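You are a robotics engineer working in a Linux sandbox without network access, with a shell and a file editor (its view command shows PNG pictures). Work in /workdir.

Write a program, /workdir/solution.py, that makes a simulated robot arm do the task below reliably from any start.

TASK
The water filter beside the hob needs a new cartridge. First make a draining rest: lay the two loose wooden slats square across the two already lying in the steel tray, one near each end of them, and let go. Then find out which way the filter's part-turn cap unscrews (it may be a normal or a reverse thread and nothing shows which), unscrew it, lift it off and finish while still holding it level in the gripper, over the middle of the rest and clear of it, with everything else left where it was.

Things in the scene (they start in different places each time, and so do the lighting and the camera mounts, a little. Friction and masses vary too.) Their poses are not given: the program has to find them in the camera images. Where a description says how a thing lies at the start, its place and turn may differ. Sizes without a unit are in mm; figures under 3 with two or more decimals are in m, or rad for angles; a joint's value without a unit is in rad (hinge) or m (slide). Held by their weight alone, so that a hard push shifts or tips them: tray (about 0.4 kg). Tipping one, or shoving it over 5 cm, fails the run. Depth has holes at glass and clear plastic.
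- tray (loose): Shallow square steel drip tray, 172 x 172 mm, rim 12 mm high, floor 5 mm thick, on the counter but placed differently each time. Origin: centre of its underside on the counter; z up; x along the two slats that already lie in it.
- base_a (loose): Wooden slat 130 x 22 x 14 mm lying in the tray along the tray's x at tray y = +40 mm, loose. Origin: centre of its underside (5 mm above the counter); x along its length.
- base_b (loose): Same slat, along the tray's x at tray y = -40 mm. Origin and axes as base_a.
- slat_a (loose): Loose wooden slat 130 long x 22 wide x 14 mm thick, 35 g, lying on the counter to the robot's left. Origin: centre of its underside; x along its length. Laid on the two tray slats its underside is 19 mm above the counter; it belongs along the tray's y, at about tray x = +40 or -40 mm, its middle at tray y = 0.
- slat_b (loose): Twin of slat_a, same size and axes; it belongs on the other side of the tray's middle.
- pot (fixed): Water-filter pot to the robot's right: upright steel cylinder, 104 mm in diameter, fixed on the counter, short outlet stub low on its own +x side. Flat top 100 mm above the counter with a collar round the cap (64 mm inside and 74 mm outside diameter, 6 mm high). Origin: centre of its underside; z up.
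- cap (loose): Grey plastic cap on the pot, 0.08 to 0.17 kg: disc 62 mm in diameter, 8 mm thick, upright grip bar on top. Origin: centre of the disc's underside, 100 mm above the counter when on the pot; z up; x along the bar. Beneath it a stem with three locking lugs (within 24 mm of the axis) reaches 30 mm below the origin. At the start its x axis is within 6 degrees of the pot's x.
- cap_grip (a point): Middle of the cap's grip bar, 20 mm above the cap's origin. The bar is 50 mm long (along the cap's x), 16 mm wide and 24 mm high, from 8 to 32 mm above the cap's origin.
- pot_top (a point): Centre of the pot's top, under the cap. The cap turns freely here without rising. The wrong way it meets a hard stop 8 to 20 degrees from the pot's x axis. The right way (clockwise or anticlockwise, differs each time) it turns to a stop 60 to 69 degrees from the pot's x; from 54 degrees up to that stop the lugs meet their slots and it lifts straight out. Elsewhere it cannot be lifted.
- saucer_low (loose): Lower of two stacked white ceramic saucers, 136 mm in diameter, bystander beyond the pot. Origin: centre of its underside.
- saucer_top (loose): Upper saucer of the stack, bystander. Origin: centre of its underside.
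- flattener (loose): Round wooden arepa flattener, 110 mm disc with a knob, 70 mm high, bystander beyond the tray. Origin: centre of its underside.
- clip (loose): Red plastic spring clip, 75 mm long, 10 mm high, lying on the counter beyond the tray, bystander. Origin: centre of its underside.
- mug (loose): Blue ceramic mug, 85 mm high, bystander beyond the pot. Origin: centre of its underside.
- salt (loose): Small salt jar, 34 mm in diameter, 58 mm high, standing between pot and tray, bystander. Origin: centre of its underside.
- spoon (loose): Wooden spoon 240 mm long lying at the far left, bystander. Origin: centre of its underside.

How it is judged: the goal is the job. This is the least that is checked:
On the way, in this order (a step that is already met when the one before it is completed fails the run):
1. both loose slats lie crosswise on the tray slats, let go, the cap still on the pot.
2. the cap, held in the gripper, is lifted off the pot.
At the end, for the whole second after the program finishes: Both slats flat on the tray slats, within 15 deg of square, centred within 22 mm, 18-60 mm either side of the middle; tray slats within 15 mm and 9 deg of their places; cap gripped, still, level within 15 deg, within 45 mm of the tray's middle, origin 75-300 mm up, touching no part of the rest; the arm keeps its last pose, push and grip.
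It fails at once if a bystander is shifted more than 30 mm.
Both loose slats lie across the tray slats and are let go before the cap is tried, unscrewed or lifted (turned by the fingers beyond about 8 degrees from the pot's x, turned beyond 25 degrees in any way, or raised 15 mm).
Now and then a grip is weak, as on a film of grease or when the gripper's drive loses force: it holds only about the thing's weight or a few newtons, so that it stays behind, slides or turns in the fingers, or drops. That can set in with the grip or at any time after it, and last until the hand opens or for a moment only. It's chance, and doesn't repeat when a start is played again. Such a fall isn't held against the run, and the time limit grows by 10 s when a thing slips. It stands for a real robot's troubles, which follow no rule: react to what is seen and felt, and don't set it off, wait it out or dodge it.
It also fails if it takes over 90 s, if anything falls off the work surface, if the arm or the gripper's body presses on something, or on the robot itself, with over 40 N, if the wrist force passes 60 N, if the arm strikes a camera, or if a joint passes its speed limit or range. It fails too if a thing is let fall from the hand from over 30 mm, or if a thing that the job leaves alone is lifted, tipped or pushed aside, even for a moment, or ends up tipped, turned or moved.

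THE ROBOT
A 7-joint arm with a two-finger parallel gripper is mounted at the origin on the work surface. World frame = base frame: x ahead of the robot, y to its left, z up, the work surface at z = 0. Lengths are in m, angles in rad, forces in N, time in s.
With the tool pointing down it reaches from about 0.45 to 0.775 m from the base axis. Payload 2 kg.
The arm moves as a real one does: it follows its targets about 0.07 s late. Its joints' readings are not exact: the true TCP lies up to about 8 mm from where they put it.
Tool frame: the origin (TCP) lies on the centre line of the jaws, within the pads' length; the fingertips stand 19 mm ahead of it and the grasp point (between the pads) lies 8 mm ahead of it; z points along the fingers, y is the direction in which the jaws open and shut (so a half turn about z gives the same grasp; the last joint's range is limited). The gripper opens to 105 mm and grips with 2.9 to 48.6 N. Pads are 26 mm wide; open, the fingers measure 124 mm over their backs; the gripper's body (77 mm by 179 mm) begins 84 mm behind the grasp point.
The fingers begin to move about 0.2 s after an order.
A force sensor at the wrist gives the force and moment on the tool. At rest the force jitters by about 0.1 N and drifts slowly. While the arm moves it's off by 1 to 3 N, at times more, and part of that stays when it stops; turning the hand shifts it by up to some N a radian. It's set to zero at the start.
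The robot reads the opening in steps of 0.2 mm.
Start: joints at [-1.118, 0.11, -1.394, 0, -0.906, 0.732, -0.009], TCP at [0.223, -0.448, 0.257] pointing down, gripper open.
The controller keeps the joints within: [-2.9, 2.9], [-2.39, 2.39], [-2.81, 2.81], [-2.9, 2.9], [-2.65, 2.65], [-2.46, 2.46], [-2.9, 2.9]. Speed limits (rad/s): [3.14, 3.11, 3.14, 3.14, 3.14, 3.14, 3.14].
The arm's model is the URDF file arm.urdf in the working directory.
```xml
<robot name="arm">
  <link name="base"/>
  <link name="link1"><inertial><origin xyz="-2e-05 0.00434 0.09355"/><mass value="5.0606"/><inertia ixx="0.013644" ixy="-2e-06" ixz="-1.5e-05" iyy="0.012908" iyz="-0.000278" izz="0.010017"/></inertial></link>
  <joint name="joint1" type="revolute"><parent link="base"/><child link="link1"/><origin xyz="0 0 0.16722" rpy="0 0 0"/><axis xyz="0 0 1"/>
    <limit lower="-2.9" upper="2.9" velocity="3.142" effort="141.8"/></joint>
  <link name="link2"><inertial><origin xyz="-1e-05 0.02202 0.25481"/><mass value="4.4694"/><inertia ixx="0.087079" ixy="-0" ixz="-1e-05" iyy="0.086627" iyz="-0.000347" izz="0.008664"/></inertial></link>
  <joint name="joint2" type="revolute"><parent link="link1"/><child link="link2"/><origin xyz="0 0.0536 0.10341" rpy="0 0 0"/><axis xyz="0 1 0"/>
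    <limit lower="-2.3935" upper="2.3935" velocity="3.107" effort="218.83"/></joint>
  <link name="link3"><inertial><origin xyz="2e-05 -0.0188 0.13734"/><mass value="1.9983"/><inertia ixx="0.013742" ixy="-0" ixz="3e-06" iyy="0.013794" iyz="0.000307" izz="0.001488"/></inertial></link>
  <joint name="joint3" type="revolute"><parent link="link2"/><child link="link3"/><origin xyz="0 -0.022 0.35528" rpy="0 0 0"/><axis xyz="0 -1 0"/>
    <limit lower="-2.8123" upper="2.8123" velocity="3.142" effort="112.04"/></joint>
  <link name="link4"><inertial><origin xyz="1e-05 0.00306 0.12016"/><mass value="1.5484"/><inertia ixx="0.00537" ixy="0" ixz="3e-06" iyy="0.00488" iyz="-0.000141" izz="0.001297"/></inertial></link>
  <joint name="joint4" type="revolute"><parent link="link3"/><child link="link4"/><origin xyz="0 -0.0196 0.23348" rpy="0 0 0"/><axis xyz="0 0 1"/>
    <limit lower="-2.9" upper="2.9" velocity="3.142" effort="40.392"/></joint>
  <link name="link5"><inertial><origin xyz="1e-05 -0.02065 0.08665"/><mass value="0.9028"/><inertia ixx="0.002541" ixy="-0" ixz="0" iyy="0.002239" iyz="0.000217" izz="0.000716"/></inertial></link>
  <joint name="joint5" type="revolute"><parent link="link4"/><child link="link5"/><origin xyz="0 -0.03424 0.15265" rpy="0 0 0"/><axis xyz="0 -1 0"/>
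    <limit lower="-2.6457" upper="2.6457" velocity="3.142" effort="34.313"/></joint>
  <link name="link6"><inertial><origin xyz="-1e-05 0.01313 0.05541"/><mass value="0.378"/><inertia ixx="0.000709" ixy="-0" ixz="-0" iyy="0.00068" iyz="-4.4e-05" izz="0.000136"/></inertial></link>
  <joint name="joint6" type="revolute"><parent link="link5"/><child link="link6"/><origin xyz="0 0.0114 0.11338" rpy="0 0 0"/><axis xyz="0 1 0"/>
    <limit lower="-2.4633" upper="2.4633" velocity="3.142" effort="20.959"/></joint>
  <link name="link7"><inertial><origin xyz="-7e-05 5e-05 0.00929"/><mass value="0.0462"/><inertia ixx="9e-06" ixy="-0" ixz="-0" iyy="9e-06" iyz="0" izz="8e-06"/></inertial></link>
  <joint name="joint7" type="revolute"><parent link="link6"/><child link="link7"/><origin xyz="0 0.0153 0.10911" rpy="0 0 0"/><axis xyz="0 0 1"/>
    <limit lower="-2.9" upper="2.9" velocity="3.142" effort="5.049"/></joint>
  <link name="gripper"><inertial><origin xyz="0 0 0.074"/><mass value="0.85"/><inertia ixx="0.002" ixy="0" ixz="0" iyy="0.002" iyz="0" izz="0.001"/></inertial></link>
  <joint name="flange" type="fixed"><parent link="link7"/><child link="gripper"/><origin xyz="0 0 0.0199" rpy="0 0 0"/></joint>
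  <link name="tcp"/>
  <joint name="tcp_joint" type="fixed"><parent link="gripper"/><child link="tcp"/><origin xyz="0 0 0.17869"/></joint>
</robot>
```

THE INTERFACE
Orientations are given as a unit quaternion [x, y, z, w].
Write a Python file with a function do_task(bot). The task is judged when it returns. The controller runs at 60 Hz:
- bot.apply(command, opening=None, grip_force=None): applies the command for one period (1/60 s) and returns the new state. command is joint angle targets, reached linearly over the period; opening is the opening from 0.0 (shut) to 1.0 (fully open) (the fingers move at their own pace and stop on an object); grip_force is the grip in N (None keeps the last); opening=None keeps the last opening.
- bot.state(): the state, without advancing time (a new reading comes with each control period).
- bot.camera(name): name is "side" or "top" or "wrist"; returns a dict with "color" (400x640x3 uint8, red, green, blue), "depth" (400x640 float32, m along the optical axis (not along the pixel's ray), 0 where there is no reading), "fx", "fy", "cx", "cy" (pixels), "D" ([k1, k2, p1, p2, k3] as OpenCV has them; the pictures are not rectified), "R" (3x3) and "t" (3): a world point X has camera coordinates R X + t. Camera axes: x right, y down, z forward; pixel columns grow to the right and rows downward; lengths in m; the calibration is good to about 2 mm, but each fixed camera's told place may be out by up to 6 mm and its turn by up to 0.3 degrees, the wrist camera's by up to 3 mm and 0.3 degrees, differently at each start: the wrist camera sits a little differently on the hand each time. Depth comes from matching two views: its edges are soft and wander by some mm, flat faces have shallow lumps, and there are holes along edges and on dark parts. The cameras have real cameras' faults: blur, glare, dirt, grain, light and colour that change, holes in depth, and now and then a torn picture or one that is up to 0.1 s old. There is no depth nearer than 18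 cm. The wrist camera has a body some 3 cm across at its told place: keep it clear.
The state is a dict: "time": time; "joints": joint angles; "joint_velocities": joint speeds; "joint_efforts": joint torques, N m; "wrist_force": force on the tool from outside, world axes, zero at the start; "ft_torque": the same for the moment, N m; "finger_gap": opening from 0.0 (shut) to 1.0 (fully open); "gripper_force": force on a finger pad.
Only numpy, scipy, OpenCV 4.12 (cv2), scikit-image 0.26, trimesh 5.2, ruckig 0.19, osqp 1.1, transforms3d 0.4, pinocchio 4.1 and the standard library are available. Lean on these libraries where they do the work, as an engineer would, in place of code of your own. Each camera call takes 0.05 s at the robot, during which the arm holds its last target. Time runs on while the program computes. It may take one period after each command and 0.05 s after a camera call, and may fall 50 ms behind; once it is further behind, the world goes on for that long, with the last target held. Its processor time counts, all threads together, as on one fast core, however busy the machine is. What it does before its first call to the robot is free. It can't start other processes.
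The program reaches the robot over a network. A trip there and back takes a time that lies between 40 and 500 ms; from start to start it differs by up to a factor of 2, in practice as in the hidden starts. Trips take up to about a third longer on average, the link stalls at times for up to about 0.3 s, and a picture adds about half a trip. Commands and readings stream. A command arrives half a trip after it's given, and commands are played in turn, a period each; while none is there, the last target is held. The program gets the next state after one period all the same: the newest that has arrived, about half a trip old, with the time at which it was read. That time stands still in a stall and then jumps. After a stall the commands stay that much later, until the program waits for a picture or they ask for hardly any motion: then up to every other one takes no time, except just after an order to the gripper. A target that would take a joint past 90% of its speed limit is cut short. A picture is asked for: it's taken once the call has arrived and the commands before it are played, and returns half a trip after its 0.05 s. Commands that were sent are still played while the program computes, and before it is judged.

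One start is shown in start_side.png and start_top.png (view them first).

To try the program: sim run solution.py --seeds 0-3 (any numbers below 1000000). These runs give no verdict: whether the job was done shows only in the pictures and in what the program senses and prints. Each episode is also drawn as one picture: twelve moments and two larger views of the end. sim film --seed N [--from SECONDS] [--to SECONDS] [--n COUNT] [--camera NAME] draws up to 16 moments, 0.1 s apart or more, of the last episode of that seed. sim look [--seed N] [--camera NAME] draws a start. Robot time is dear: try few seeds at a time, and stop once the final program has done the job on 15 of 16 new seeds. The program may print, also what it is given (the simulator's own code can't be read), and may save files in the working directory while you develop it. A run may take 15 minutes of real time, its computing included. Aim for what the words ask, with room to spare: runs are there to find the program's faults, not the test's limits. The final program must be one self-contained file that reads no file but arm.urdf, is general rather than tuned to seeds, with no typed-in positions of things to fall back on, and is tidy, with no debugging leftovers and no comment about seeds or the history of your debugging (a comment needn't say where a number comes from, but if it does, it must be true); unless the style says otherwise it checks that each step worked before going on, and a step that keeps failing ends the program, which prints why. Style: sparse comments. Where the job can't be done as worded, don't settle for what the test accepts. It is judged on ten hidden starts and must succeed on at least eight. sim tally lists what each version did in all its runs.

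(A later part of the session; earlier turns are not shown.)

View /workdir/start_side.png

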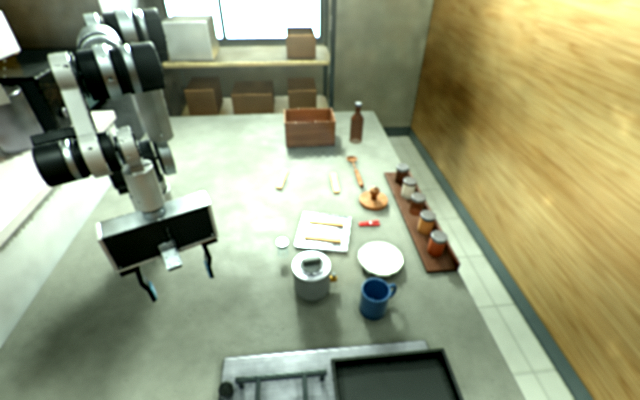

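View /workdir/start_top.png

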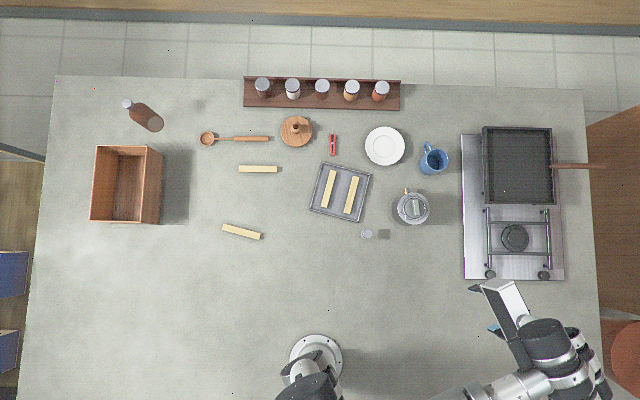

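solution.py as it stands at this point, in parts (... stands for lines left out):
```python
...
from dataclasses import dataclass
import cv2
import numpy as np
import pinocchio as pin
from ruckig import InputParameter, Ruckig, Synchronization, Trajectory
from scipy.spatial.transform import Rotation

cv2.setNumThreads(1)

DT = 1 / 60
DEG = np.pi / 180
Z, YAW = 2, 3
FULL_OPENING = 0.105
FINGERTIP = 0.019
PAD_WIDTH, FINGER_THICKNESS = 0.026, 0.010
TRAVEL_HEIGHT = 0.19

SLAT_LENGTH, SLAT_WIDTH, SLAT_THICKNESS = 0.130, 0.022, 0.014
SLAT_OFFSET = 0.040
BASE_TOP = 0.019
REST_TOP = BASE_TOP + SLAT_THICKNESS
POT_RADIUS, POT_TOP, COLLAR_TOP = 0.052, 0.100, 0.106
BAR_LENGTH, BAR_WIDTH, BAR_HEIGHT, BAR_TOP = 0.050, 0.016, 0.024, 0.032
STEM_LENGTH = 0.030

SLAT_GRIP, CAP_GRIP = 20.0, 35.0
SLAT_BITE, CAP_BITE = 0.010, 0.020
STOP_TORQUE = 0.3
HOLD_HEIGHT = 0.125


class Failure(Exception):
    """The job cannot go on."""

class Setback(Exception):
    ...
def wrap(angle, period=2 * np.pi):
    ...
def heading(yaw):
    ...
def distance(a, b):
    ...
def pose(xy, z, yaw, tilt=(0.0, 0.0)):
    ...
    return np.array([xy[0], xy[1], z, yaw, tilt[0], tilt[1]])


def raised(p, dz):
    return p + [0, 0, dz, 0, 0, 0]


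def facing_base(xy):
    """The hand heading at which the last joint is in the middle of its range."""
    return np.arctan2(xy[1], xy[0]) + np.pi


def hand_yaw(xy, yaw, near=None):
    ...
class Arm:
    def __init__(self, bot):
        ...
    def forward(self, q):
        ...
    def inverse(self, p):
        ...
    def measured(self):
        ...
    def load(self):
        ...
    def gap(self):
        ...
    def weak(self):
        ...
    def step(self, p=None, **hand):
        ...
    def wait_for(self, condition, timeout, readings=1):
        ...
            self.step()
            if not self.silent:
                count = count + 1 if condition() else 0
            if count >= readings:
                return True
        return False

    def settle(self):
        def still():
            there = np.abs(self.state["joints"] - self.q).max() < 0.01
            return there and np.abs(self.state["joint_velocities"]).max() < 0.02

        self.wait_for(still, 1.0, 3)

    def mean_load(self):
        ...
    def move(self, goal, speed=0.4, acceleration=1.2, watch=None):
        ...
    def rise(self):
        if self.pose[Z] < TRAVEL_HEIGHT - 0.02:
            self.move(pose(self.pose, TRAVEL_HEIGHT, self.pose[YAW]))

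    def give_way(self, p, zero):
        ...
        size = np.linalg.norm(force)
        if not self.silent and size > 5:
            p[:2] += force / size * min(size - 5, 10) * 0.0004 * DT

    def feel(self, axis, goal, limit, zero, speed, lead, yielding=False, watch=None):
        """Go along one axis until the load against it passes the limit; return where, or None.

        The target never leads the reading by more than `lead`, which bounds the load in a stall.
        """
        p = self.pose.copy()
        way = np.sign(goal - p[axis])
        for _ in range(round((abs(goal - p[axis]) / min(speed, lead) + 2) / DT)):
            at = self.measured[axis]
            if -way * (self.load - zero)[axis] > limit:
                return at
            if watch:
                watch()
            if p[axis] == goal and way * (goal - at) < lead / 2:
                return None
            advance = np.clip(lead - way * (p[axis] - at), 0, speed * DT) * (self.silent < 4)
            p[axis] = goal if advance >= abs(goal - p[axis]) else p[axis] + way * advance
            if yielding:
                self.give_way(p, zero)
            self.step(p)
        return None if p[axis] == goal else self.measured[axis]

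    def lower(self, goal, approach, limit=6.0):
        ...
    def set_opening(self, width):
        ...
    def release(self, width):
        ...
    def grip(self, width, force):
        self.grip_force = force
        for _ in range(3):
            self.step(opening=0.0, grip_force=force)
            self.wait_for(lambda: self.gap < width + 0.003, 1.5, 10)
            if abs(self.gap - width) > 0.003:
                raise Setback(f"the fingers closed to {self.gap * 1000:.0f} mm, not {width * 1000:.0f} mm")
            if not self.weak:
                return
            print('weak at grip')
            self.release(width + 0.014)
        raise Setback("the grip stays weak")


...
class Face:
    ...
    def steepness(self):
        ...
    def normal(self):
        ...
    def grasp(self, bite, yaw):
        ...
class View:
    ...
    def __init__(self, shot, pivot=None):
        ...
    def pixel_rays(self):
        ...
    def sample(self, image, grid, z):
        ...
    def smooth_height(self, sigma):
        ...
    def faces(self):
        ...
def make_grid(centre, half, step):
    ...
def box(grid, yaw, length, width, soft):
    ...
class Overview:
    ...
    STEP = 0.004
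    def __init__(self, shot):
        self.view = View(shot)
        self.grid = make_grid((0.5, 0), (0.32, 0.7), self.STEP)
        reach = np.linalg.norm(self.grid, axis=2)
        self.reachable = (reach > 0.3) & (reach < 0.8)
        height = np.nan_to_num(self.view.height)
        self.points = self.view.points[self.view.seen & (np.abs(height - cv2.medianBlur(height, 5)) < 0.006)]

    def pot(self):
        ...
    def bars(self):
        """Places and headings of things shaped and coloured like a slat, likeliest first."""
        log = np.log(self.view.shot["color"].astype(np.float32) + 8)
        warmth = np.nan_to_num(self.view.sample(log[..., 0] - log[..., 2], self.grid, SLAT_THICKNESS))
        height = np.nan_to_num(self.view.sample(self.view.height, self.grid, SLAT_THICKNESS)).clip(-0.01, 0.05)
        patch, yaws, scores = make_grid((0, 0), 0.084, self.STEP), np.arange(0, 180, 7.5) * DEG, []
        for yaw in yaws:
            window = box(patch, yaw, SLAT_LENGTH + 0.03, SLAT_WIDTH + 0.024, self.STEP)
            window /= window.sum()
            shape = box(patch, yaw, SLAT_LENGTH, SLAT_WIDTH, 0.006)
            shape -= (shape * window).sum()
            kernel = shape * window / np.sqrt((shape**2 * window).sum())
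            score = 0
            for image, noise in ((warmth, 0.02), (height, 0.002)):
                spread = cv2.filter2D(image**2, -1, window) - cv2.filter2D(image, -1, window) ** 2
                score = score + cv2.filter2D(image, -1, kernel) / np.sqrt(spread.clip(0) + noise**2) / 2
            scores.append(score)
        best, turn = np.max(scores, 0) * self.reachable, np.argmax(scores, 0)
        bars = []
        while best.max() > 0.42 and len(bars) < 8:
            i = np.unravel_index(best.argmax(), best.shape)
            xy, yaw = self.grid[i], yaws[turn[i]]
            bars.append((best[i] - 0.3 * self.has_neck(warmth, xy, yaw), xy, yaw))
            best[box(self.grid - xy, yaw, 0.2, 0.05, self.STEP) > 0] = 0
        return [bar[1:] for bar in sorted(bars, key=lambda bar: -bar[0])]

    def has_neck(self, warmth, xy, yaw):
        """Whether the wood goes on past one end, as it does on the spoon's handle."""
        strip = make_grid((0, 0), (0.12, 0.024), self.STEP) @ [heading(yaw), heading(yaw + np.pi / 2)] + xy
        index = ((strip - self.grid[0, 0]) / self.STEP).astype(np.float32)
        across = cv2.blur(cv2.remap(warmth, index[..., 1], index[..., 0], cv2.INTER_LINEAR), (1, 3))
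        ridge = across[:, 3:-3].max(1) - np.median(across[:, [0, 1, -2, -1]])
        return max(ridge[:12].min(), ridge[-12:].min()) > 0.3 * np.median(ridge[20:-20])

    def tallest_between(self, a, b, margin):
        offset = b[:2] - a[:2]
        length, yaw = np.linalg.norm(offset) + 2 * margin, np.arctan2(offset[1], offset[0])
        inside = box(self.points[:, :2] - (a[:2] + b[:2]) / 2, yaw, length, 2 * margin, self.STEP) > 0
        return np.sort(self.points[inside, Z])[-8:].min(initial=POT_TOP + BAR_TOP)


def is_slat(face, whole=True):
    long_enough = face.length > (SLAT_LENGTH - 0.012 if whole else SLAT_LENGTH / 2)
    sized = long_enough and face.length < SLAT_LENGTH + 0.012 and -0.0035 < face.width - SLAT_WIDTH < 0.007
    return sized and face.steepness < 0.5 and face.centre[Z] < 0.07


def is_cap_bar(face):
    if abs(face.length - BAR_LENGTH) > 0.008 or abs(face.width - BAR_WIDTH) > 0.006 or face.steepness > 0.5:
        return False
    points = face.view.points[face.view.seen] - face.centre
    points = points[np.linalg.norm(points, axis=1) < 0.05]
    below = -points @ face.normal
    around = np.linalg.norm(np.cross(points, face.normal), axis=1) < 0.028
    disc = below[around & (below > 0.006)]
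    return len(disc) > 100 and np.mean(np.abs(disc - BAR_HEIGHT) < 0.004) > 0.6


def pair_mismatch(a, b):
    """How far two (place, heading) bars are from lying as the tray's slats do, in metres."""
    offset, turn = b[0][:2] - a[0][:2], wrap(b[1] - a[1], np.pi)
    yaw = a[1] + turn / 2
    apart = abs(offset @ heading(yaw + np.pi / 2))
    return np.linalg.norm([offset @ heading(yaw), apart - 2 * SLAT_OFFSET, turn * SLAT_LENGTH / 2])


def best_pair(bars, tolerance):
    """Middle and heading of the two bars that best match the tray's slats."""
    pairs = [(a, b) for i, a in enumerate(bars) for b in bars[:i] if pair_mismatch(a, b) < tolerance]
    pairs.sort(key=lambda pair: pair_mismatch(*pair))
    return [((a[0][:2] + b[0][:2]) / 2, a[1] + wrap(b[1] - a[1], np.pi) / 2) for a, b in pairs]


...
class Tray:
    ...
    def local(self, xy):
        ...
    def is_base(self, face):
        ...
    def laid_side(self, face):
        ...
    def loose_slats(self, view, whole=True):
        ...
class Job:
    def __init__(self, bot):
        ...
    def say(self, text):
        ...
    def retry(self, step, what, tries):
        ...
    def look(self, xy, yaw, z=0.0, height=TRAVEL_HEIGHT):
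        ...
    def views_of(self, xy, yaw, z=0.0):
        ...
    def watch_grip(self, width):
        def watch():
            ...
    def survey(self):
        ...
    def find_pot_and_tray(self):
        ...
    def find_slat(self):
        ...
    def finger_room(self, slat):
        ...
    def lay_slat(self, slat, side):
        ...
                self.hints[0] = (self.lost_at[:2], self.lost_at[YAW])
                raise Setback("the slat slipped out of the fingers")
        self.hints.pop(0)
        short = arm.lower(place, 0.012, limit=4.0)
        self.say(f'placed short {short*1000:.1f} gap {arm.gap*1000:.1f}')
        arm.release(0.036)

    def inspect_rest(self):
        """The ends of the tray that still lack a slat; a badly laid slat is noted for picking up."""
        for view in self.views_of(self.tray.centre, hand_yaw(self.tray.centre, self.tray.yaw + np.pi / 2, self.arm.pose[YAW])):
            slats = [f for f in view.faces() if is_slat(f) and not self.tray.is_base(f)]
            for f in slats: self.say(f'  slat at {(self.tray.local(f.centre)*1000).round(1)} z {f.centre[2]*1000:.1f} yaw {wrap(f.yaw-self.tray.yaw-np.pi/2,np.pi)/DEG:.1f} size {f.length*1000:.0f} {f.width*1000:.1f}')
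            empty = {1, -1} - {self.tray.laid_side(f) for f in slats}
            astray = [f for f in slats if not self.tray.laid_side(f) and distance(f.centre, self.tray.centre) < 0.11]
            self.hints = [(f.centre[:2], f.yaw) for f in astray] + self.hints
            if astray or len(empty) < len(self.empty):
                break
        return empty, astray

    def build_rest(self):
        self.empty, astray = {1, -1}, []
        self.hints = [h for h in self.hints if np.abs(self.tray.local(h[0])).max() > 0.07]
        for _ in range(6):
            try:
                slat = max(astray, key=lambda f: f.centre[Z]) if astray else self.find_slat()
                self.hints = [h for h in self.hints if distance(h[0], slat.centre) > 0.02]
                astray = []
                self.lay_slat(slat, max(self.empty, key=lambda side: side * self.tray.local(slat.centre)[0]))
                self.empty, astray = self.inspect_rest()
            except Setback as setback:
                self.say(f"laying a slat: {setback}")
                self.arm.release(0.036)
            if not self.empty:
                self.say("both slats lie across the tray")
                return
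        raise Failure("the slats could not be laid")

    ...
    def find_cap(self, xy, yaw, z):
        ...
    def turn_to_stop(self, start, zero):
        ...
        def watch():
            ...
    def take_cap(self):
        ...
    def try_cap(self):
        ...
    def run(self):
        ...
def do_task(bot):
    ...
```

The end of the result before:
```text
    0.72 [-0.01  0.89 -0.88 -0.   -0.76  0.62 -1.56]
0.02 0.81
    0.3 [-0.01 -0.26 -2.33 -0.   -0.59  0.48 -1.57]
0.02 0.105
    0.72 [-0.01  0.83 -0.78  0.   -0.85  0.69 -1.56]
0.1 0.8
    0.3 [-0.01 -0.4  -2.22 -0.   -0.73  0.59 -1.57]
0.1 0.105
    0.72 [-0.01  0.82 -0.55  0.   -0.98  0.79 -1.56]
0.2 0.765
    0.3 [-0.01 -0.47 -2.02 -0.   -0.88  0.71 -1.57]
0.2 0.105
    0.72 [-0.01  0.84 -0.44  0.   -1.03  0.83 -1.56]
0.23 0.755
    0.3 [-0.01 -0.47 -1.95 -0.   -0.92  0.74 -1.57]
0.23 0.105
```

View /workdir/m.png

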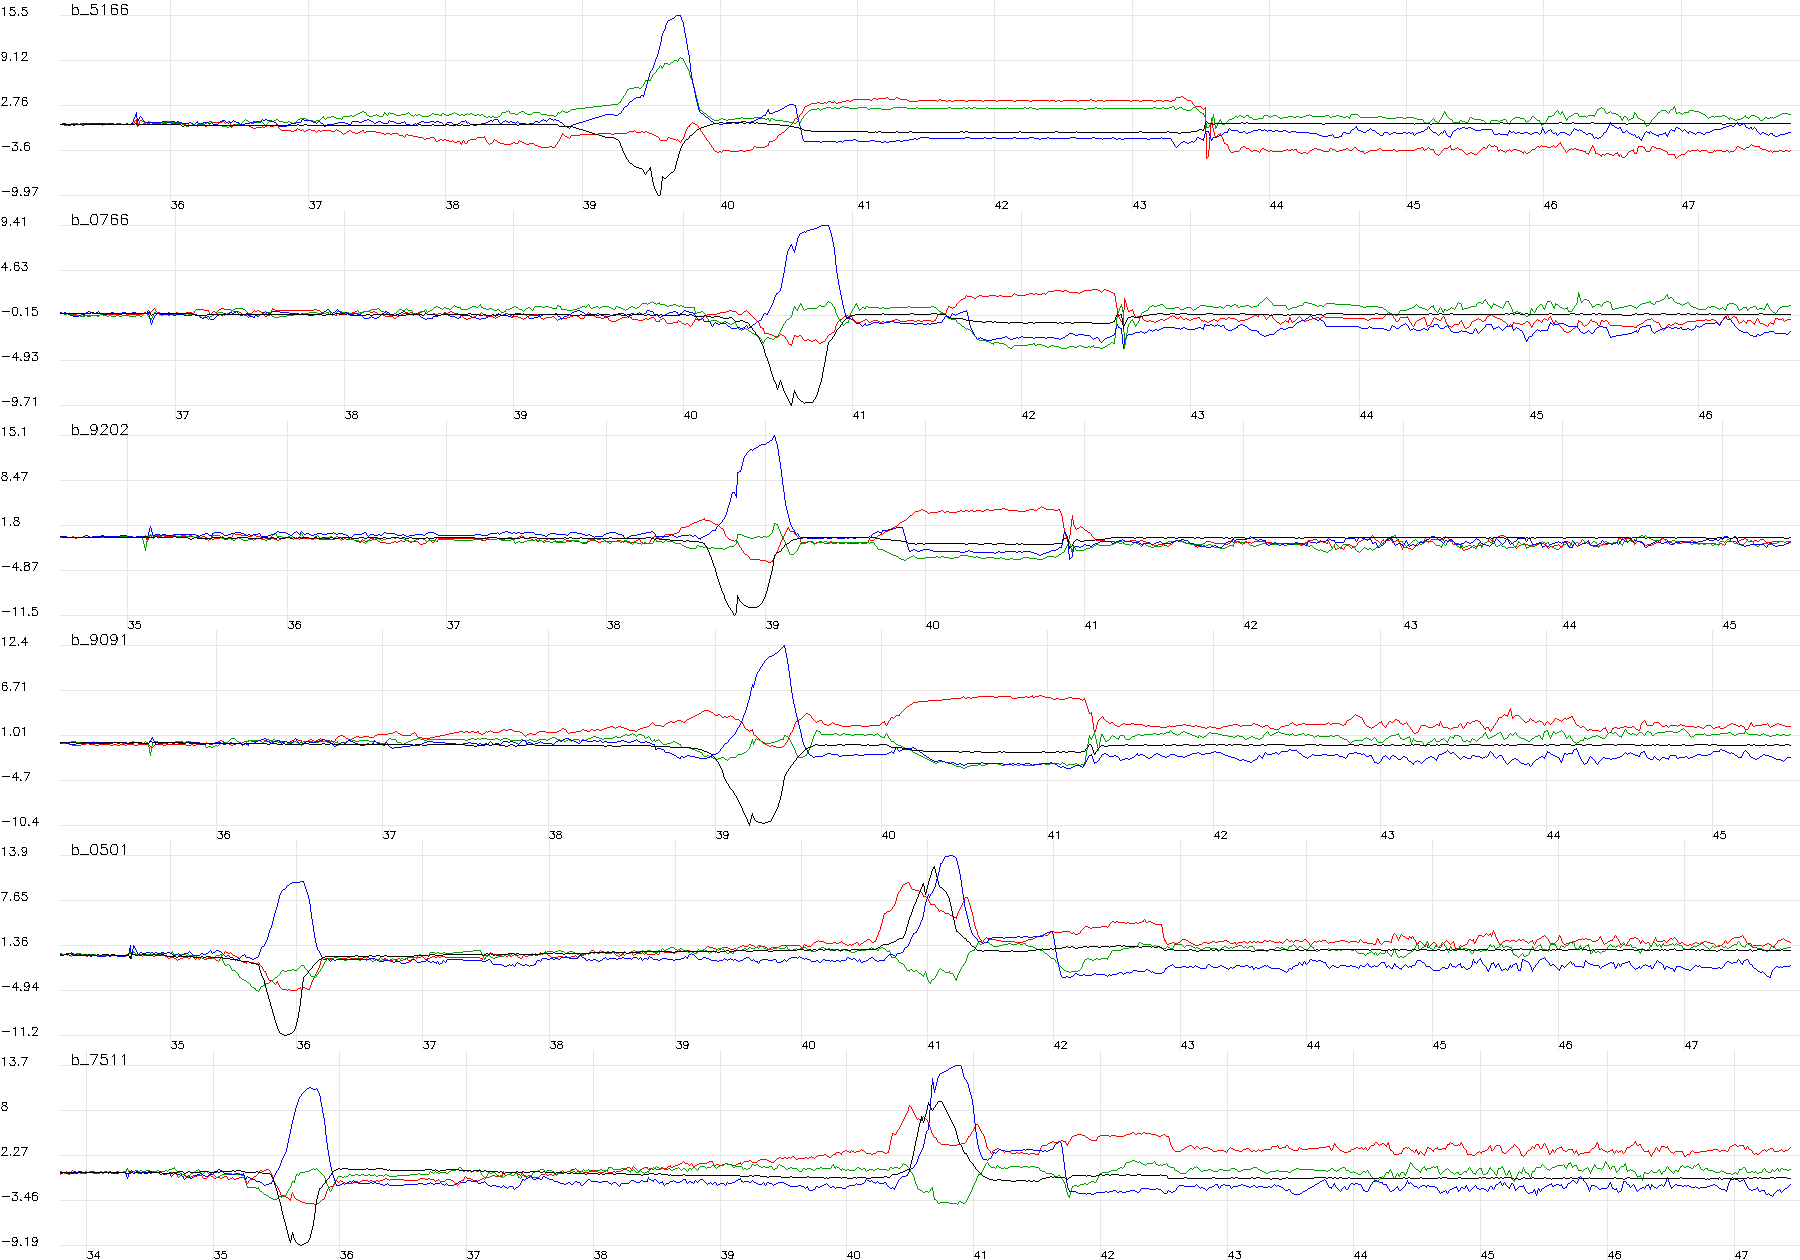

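```bash
cd /workdir; python - <<'E'
s=open('solution.py').read()
def rep(a,b):
    global s
    assert s.count(a)==1,(s.count(a),a)
    s=s.replace(a,b)
rep("TRAVEL_HEIGHT = 0.19","TRAVEL_HEIGHT = 0.2\nNEAR_REACH, FAR_REACH = 0.36, 0.72")
rep('''def wrap(''','''class Slip(Setback):
    """The grip has gone weak."""


def wrap(''')
rep('''        if self.pose[Z] < TRAVEL_HEIGHT - 0.02:
            self.move(pose(self.pose, TRAVEL_HEIGHT, self.pose[YAW]))
''','''        if self.pose[Z] < TRAVEL_HEIGHT - 0.005:
            self.move(pose(self.pose, TRAVEL_HEIGHT, self.pose[YAW]))

    def travel(self, goal):
        """Go up, then over everything to a pose, keeping away from the base."""
        self.rise()
        middle = (self.pose + goal) / 2
        radius = np.linalg.norm(middle[:2])
        if radius < NEAR_REACH and distance(self.pose, goal) > 0.3:
            middle[:2] *= (NEAR_REACH + 0.08) / radius
            self.move(middle)
        self.move(goal)
        self.settle()
''')
rep('''        The target never leads the reading by more than `lead`, which bounds the load in a stall.
''','''        The target never leads the reading by more than `lead`, which bounds the load when the
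        link is slow. `watch` may end the motion early by returning True.
''')
rep('''            if watch:
                watch()
            if p[axis] == goal and way * (goal - at) < lead / 2:
                return None
''','''            if (watch and watch()) or (p[axis] == goal and way * (goal - at) < lead / 2):
                return None
''')
rep('''            print('weak at grip')
''','')
rep('''    def settle(self):''','''    def pause(self, seconds):
        for _ in range(round(seconds / DT)):
            self.step()

    def settle(self):''')
rep("self.reachable = (reach > 0.3) & (reach < 0.8)","self.reachable = (reach > 0.3) & (reach < 0.79)")
rep("best.max() > 0.42 and len(bars) < 8","best.max() > 0.4 and len(bars) < 7")
rep("    def has_neck(self, warmth","    def has_neck(self, warmth")
rep("    def tallest_between(self, a, b, margin):\n",'    def tallest_between(self, a, b, margin):\n        """Height of the tallest thing along a path, ignoring stray readings."""\n')
a=s.index("def is_slat("); b=s.index("def is_cap_bar")
s=s[:a]+'''def is_slat(face, whole=True):
    shortest = SLAT_LENGTH - 0.014 if whole else SLAT_LENGTH / 2
    sized = shortest < face.length < SLAT_LENGTH + 0.012 and -0.0035 < face.width - SLAT_WIDTH < 0.007
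    return sized and face.steepness < 0.5 and SLAT_THICKNESS - 0.002 < face.centre[Z] < 0.07


'''+s[b:]
a=s.index("def best_pair("); 
s=s[:a]+'''def slat_pairs(bars, tolerance):
    """Middles and headings of the pairs of bars that lie as the tray's slats do, best first."""
    pairs = [(a, b) for i, a in enumerate(bars) for b in bars[:i] if pair_mismatch(a, b) < tolerance]
    return [((a[0][:2] + b[0][:2]) / 2, a[1] + wrap(b[1] - a[1], np.pi) / 2) for a, b in pairs]


def sweep(first, last):
    """Places and headings along the arm's working arc, for searching with the wrist camera."""
    return [(0.57 * heading(azimuth), azimuth + np.pi / 2) for azimuth in np.arange(first, last, 10 * DEG)]


@dataclass
class Tray:
    centre: np.ndarray
    yaw: float
    view: View

    @property
    def axes(self):
        return np.array([heading(self.yaw), heading(self.yaw + np.pi / 2)])

    def local(self, xy):
        return self.axes @ (xy[:2] - self.centre)

    def covers(self, xy, margin=0.0):
        return np.abs(self.local(xy)).max() < TRAY_SIZE / 2 + margin

    def laid_side(self, face):
        """The end of the tray at which a slat lies as it should, or 0."""
        x, y = self.local(face.centre)
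        placed = abs(y) < 0.013 and abs(abs(x) - SLAT_OFFSET) < 0.012
        flat = abs(face.centre[Z] - REST_TOP) < 0.004 and abs(face.slope @ heading(face.yaw)) < 0.05
        square = abs(wrap(face.yaw - self.yaw - np.pi / 2, np.pi)) < 8 * DEG
        return int(np.sign(x)) if placed and flat and square else 0

    def is_loose(self, face):
        level = abs(face.slope @ heading(face.yaw)) < 0.04
        if level and abs(face.centre[Z] - BASE_TOP - 0.001) < 0.0035:
            # Level at this height: one of the tray's own slats or, off the tray, the spoon's handle.
            lengthwise = abs(wrap(face.yaw - self.yaw, np.pi)) < 20 * DEG
            in_place = lengthwise and abs(abs(self.local(face.centre)[1]) - SLAT_OFFSET) < 0.017
            return self.covers(face.centre) and not in_place
        return not self.laid_side(face)

    def share_at(self, view, middle, half, z):
        """The share of a strip of the tray that is seen at height z; None if too little is seen."""
        height = view.sample(view.height, make_grid(middle, half, 0.002) @ self.axes + self.centre, z)
        seen = height[~np.isnan(height)]
        return np.mean(np.abs(seen - z) < 0.004) if len(seen) > height.size / 2 else None

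    def filled_sides(self, view, slats):
        sides = {self.laid_side(face) for face in slats} - {0}
        for side in (1, -1):
            if (self.share_at(view, (side * SLAT_OFFSET, 0), (0.002, 0.052), REST_TOP) or 0) > 0.92:
                sides.add(side)
        return sides

    def base_moved(self, view):
        for side in (1, -1):
            strips = [(0, side * SLAT_OFFSET + shift) for shift in (-0.008, 0, 0.008)]
            shares = [self.share_at(view, middle, (0.012, 0.002), BASE_TOP) for middle in strips]
            if None not in shares and max(shares) < 0.5:
                return True
        return False


# ---------------------------------------------------------------- the job


class Job:
    def __init__(self, bot):
        self.bot, self.arm = bot, Arm(bot)
        self.overview = self.tray = self.first_cap = self.cap_place = self.lost_at = None
        self.hints = []
        self.empty_sides = {1, -1}
        self.way = 1

    def run(self):
        self.retry(self.find_pot_and_tray, "finding the pot and the tray", 3)
        self.build_rest()
        self.say("both slats lie across the tray")
        self.retry(self.take_cap, "taking the cap", 4)
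        self.say("the cap is held over the rest")

    def say(self, text):
        print(f"{self.arm.state['time']:5.1f} s  {text}")

    def retry(self, step, what, tries):
        for _ in range(tries):
            try:
                return step()
            except Setback as setback:
                self.say(f"{what}: {setback}")
                self.arm.release(OPENING)
        raise Failure(f"{what} failed {tries} times")

    def watch_for_loss(self, width):
        def watch():
            if self.lost_at is None and self.arm.gap < width - 0.004:
                self.lost_at = self.arm.measured

        self.lost_at = None
        return watch

    # Looking

    def survey(self):
        self.arm.travel(self.arm.home)
        self.overview = Overview(self.bot.camera("top"))
        self.hints = self.overview.bars()

    def look(self, xy, yaw, z=0.0, height=TRAVEL_HEIGHT):
        """A wrist view with a place in the part of the picture that the hand does not hide."""
        stand = xy[:2] + (0.064 + 0.13 * (height - z)) * heading(yaw)
        stand *= np.clip(np.linalg.norm(stand), NEAR_REACH, FAR_REACH) / np.linalg.norm(stand)
        self.arm.travel(pose(stand, height, yaw))
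        self.arm.pause(PICTURE_AGE)
        return View(self.bot.camera("wrist"), self.arm.pose[:3])

    def views_of(self, xy, yaw, z=0.0):
        """Views of a place from a few standpoints, so that glare or a depth hole moves off it."""
        inward, aside = np.sign(facing_base(xy) - yaw), heading(yaw + np.pi / 2)
        yield self.look(xy, yaw, z)
        yield self.look(xy + 0.04 * aside, yaw + 0.3 * inward, z, TRAVEL_HEIGHT + 0.02)
        yield self.look(xy - 0.04 * aside, yaw + 0.1 * inward, z, TRAVEL_HEIGHT + 0.02)

    def find_pot_and_tray(self):
        self.survey()
        self.cap_place = self.overview.pot()
        self.arm.set_opening(OPENING)
        self.first_cap = self.find_cap(-70 * DEG)
        if self.first_cap is None:
            raise Setback("the cap was not seen on the pot")
        for xy, yaw in slat_pairs(self.hints, 0.025):
            if self.find_tray(xy, yaw):
                return
        for xy, yaw in sweep(-20 * DEG, 30 * DEG):
            for place in self.tray_slats(self.look(xy, hand_yaw(xy, yaw, self.arm.pose[YAW]))):
                if self.find_tray(*place):
                    return
        raise Setback("the tray's two slats were not seen")

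    def tray_slats(self, view):
        slats = [f for f in view.faces() if is_slat(f) and abs(f.centre[Z] - BASE_TOP) < 0.0025]
        return slat_pairs([(f.centre, f.yaw) for f in slats], 0.012)

    def find_tray(self, xy, yaw):
        for view in self.views_of(xy, hand_yaw(xy, yaw + np.pi / 2, facing_base(xy) + np.pi / 2)):
            for place in self.tray_slats(view):
                self.tray = Tray(*place, view)
                return True
        return False

    def find_slat(self):
        slat = self.follow_hints()
        if slat is None:
            self.survey()
            self.hints = [hint for hint in self.hints if not self.tray.covers(hint[0])]
            self.hints += sweep(np.arctan2(*self.tray.centre[::-1]), 60 * DEG)
            slat = self.follow_hints()
        if slat is None:
            raise Failure("no loose slat lying flat can be found")
        return slat

    def follow_hints(self):
        while self.hints:
            xy, yaw = self.hints.pop(0)
            for _ in range(3):
                view = self.look(xy, hand_yaw(xy, yaw, self.arm.pose[YAW]))
                slats = [f for f in view.faces() if is_slat(f, whole=False) and self.tray.is_loose(f)]
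                slats = [f for f in slats if np.linalg.norm(f.centre[:2]) < 0.78 and distance(f.centre, xy) < 0.2]
                if not slats:
                    break
                slat = min(slats, key=lambda f: distance(f.centre, xy))
                if is_slat(slat) and distance(slat.centre, xy) < 0.05:
                    return slat
                xy, yaw = slat.centre[:2] + 0.015 * heading(slat.yaw + np.pi / 2), slat.yaw
        return None

    def find_cap(self, turn):
        xy = self.cap_place
        for view in self.views_of(xy, facing_base(xy) + turn, POT_TOP):
            bars = [f for f in view.faces() if is_cap_bar(f)]
            if bars:
                return min(bars, key=lambda f: distance(f.centre, xy))
        return None

    # The rest

    def build_rest(self):
        self.hints = [hint for hint in self.hints if not self.tray.covers(hint[0])]
        setbacks = 0
        while self.empty_sides:
            try:
                self.lay_slat(self.find_slat())
            except Setback as setback:
                self.say(f"laying a slat: {setback}")
                setbacks += 1
                if setbacks == 5:
                    raise Failure("laying the slats failed 5 times") from setback

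    def lay_slat(self, slat):
        arm, tray = self.arm, self.tray
        side = max(self.empty_sides, key=lambda side: side * tray.local(slat.centre)[0])
        self.hints = [(slat.centre[:2], slat.yaw)] + [h for h in self.hints if distance(h[0], slat.centre) > 0.03]
        try:
            shift, short = self.pick_slat(slat)
            xy = tray.centre + side * SLAT_OFFSET * heading(tray.yaw)
            yaw = hand_yaw(xy, tray.yaw + np.pi / 2, arm.pose[YAW])
            z = tray.view.floor + REST_TOP + FINGERTIP - SLAT_BITE + short
            self.carry_slat(slat, pose(xy + shift * heading(yaw), z, yaw, -tray.view.sag))
        except Setback:
            arm.release(OPENING)
            if tray.covers(self.hints[0][0], SLAT_LENGTH / 2):
                self.inspect_rest(side)
            raise
        arm.release(OPENING)
        self.hints.pop(0)
        self.inspect_rest(side)
        if side in self.empty_sides:
            raise Setback("the slat does not lie where it was put")

    def pick_slat(self, slat):
        """Grip a slat; return how far along the hand and how much higher than planned it is held."""
        arm = self.arm
        shift, opening = finger_room(slat)
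        grasp = slat.grasp(SLAT_BITE, hand_yaw(slat.centre, slat.yaw, arm.pose[YAW]))
        grasp[:3] += shift * np.r_[heading(slat.yaw), slat.slope @ heading(slat.yaw)]
        arm.set_opening(opening)
        arm.move(raised(grasp, 0.085))
        short = arm.lower(grasp, 0.009)
        if short > 0.004:
            raise Setback("the fingers met something on the way down")
        arm.grip(SLAT_WIDTH, SLAT_GRIP)
        return shift * np.cos(slat.yaw - grasp[YAW]), short

    def carry_slat(self, slat, place):
        arm = self.arm
        tallest = self.overview.tallest_between(arm.pose, place, 0.09)
        underside = max(tallest + 0.04 if tallest > REST_TOP else 0, slat.centre[Z] + 0.02, REST_TOP + 0.025)
        above = raised(place, underside - BASE_TOP)
        watch = self.watch_for_loss(SLAT_WIDTH)
        for goal in (raised(arm.pose, above[Z] - arm.pose[Z]), above):
            arm.move(goal, speed=0.25, acceleration=0.7, watch=watch)
            arm.settle()
            watch()
            if self.lost_at is not None:
                self.hints[0] = (self.lost_at[:2], self.lost_at[YAW])
                raise Setback("the slat slipped out of the fingers")
        arm.lower(place, 0.012, limit=4.0)

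    def inspect_rest(self, side):
        """See which ends of the tray lack a slat, and note any slat lying astray on it."""
        tray = self.tray
        for view in self.views_of(tray.centre, hand_yaw(tray.centre, tray.yaw + np.pi / 2, self.arm.pose[YAW])):
            slats = [f for f in view.faces() if is_slat(f) and tray.covers(f.centre, 0.03)]
            astray = sorted(filter(tray.is_loose, slats), key=lambda f: -f.centre[Z])
            empty = {1, -1} - tray.filled_sides(view, slats)
            bare = {s for s in empty if tray.share_at(view, (s * SLAT_OFFSET, 0), (0.002, 0.02), REST_TOP) == 0}
            if astray or empty == bare:
                break
        self.empty_sides = empty
        self.hints = [(f.centre[:2], f.yaw) for f in astray] + self.hints
        if not empty and tray.base_moved(view):
            raise Failure("one of the tray's slats has been pushed out of place")

    # The cap

    def take_cap(self):
        arm, first = self.arm, self.first_cap
        cap = self.find_cap(110 * DEG)
        if cap is None:
            raise Failure("the cap is not to be seen upright, so its bar cannot be gripped")
        start = hand_yaw(first.centre, first.yaw)
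        grasp = cap.grasp(CAP_BITE, start + wrap(cap.yaw - start, np.pi))
        seated = distance(cap.centre, first.centre) < 0.02 and abs(cap.centre[Z] - first.centre[Z]) < 0.004
        if seated:
            # Seen from two opposite hand headings, the error in the camera's mounting cancels.
            grasp[:2] = (cap.centre[:2] + first.centre[:2]) / 2
            grasp[Z] = cap.centre[Z] + cap.view.floor + FINGERTIP - CAP_BITE
            grasp[4:] = -(cap.view.sag + first.view.sag) / 2
        else:
            grasp[YAW] = hand_yaw(cap.centre, cap.yaw)
        arm.move(pose(grasp, max(grasp[Z] + 0.045, TRAVEL_HEIGHT - 0.02), grasp[YAW], grasp[4:]))
        if arm.lower(grasp, 0.008) > 0.006:
            raise Setback("the fingers met something on the way down")
        zero = arm.mean_load()
        arm.grip(BAR_WIDTH, CAP_GRIP)
        for back_off in np.array([4.5, 1.5, 7.0]) * DEG:
            if seated:
                self.unscrew(start, zero, back_off)
            if self.lift_cap(zero):
                return self.carry_cap()
            self.say("the cap does not lift")
        raise Setback("the cap stays locked")

    def check_cap_grip(self):
        if self.arm.weak or abs(self.arm.gap - BAR_WIDTH) > 0.0015:
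            raise Slip("the grip on the cap has gone weak")

    def unscrew(self, start, zero, back_off):
        """Turn the cap to its far stop, then back a little into the middle of the slots."""
        arm, short_stops = self.arm, 0
        for _ in range(6):
            try:
                goal = start + self.way * 85 * DEG
                stop = arm.feel(YAW, goal, STOP_TORQUE, zero, 22 * DEG, 4.5 * DEG, True, self.check_cap_grip)
                if stop is None:
                    raise Setback("no stop was felt")
                self.say(f"stop felt {(stop - start) / DEG:+.0f} degrees from the start")
                if self.way * (stop - start) > FAR_STOP:
                    arm.move(turned(arm.pose, stop - self.way * back_off))
                    arm.settle()
                    return self.check_cap_grip()
                self.way, short_stops = -self.way, short_stops + 1
                if short_stops == 2:
                    raise Setback("the cap stops short both ways")
            except Slip as slip:
                self.say(f"{slip}; gripping again")
                arm.move(turned(arm.pose, arm.measured[YAW] - self.way * 2 * DEG))
                arm.release(BAR_WIDTH + 0.014)
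                arm.grip(BAR_WIDTH, CAP_GRIP)
        raise Setback("the grip keeps going weak")

    def lift_cap(self, zero):
        """Draw the stem out; if it is held back or the grip fails, come down again."""
        arm, floor = self.arm, self.arm.pose[Z]
        goal = floor + STEM_LENGTH + COLLAR_TOP - POT_TOP

        def risen(height):
            if arm.measured[Z] < floor + LUG_DEPTH:
                self.check_cap_grip()
            return arm.measured[Z] > floor + height

        def come_down():
            arm.feel(Z, floor, 8.0, zero, 0.015, 0.008)

        try:
            # Slowly at first, while the lugs may yet be caught.
            held_back = arm.feel(Z, goal, LIFT_FORCE, zero, 0.012, 0.011, True, lambda: risen(0.004))
            if held_back is None:
                held_back = arm.feel(Z, goal, LIFT_FORCE, zero, 0.03, 0.011, True, lambda: risen(0.025))
        except Slip:
            if arm.gap > BAR_WIDTH - 0.003:
                come_down()
            raise
        if held_back is not None:
            come_down()
        return held_back is None

    def carry_cap(self):
        arm, tray, first = self.arm, self.tray, self.first_cap
        above_origin = BAR_TOP - CAP_BITE + FINGERTIP
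        # High enough to clear the collar even if the cap slides to the fingertips.
        clear = first.view.floor + COLLAR_TOP + STEM_LENGTH + CAP_BITE + above_origin + 0.003
        yaw = arm.pose[YAW]
        goals = [
            raised(arm.pose, max(clear - arm.pose[Z], 0.02)),
            pose(tray.centre, clear, yaw, -tray.view.sag),
            pose(tray.centre, tray.view.floor + HOLD_HEIGHT + above_origin, yaw, -tray.view.sag),
        ]
        watch = self.watch_for_loss(BAR_WIDTH)
        for goal in goals:
            if self.lost_at is None:
                arm.move(goal, speed=0.3, acceleration=0.7, watch=watch)
        arm.settle()
        watch()
        if self.lost_at is not None:
            self.cap_place = self.lost_at[:2]
            raise Setback("the cap slipped out of the fingers")
        if arm.weak:
            self.say("the grip on the cap is weak, but it holds")


def do_task(bot):
    try:
        Job(bot).run()
    except Failure as failure:
        print(f"Stopped: {failure}")
'''
rep('''def pair_mismatch(''','''def finger_room(slat):
    """Shift along a slat and opening at which both fingers have free room beside it."""
    points = slat.view.points[slat.view.seen] - slat.centre
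    points = points[np.linalg.norm(points[:, :2], axis=1) < 0.08]
    points = points[points[:, Z] - points[:, :2] @ slat.slope > 0.002 - SLAT_BITE]
    along, across = points[:, :2] @ heading(slat.yaw), np.abs(points[:, :2] @ heading(slat.yaw + np.pi / 2))
    for shift in (0, 0.012, -0.012, 0.025, -0.025, 0.04, -0.04):
        for opening in (OPENING, NARROW_OPENING):
            beside = (across > SLAT_WIDTH / 2 + 0.005) & (across < opening / 2 + FINGER_THICKNESS + 0.005)
            if np.sum(beside & (np.abs(along - shift) < PAD_WIDTH / 2 + 0.004)) < 12:
                return shift, opening
    return 0, NARROW_OPENING


def pair_mismatch(''')
rep('''def facing_base(''','''def turned(p, yaw):
    return pose(p, p[Z], yaw, p[4:])


def facing_base(''')
rep("FULL_OPENING = 0.105","FULL_OPENING, OPENING, NARROW_OPENING = 0.105, 0.040, 0.034")
rep("SLAT_OFFSET = 0.040","TRAY_SIZE, SLAT_OFFSET = 0.172, 0.040")
rep("STEM_LENGTH = 0.030","STEM_LENGTH, LUG_DEPTH = 0.030, 0.018")
rep("STOP_TORQUE = 0.3","STOP_TORQUE, LIFT_FORCE = 0.3, 12.0\nFAR_STOP = 42 * DEG  # the wrong way stops within 26 degrees of the start, the right way after 54")
rep("NEAR_REACH, FAR_REACH = 0.36, 0.72","NEAR_REACH, FAR_REACH = 0.36, 0.72\nPICTURE_AGE = 0.1")
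rep('"""Middles and headings of the pairs of bars that lie as the tray\'s slats do, best first."""','"""Middles and headings of the pairs of bars that lie as the tray\'s slats do."""')
s=s.replace("self.inspect_rest(side)","self.inspect_rest()").replace("def inspect_rest(self, side)","def inspect_rest(self)")
open('solution.py','w').write(s)
E
cat > t8.py <<'E'
from solution import *
import pickle,glob
for fn in sorted(glob.glob('data/[ab]_*.pkl')):
    o=pickle.load(open(fn,'rb')); W=[View(c) for n,k,c in o['pics'] if n=='wrist']
    ov=Overview(o['pics'][0][2]); H=ov.bars()
    p=Job.tray_slats(None,W[1]); T=Tray(*p[0],W[1]); out=[]
    for v in W[2:6]:
        S=[f for f in v.faces() if is_slat(f)]; L=[f for f in S if T.is_loose(f)]
        out.append((T.filled_sides(v,[]),T.base_moved(v),[finger_room(f) for f in L]))
    print(fn,len(slat_pairs(H,.025)),[(round(ov.tallest_between(h[0],T.centre,.09),3)) for h in H if not T.covers(h[0])],out)
E
python t8.py
```

```text
data/a_0987.pkl 1 [np.float32(0.022), np.float32(0.022), np.float32(0.022), np.float32(0.024)] [(set(), False, [(0, 0.04), (0, 0.04)]), ({1}, False, []), (set(), False, [(0, 0.04)]), ({1, -1}, False, [])]
data/a_5166.pkl 1 [np.float32(0.023), np.float32(0.023), np.float32(0.023), np.float32(0.025)] [(set(), False, [(0, 0.04)]), ({-1}, False, []), (set(), False, [(0, 0.04)])]
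data/b_0501.pkl 1 [np.float32(0.024), np.float32(0.024), np.float32(0.024), np.float32(0.024)] [(set(), False, [(0, 0.04), (0, 0.04)]), ({1}, False, []), (set(), False, [(0, 0.04)]), ({1, -1}, False, [])]
data/b_0766.pkl 1 [np.float32(0.024), np.float32(0.024), np.float32(0.025), np.float32(0.024), np.float32(0.057)] [(set(), False, [(0, 0.04)]), ({1}, False, []), (set(), False, [(0, 0.04)]), ({1, -1}, False, [])]
data/b_5166.pkl 1 [np.float32(0.023), np.float32(0.023), np.float32(0.023), np.float32(0.025)] [(set(), False, [(0, 0.04)]), ({-1}, False, []), (set(), False, [(0, 0.04)]), ({1, -1}, False, [])]
data/b_7511.pkl 1 [np.float32(0.025), np.float32(0.025), np.float32(0.025), np.float32(0.025)] [(set(), False, [(0, 0.04), (0, 0.04)]), ({1}, False, [(0, 0.04)]), (set(), False, [(0, 0.04)]), ({1, -1}, False, [])]
data/b_9091.pkl 1 [np.float32(0.023), np.float32(0.023), np.float32(0.024), np.float32(0.024)] [(set(), False, [(0, 0.04), (0, 0.04)]), ({1}, False, []), (set(), False, [(0, 0.04)]), ({1, -1}, False, [])]
data/b_9202.pkl 1 [np.float32(0.023), np.float32(0.023), np.float32(0.023), np.float32(0.023)] [(set(), False, [(0, 0.04)]), ({1}, False, []), (set(), False, [(0, 0.04)]), ({1, -1}, False, [])]
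```

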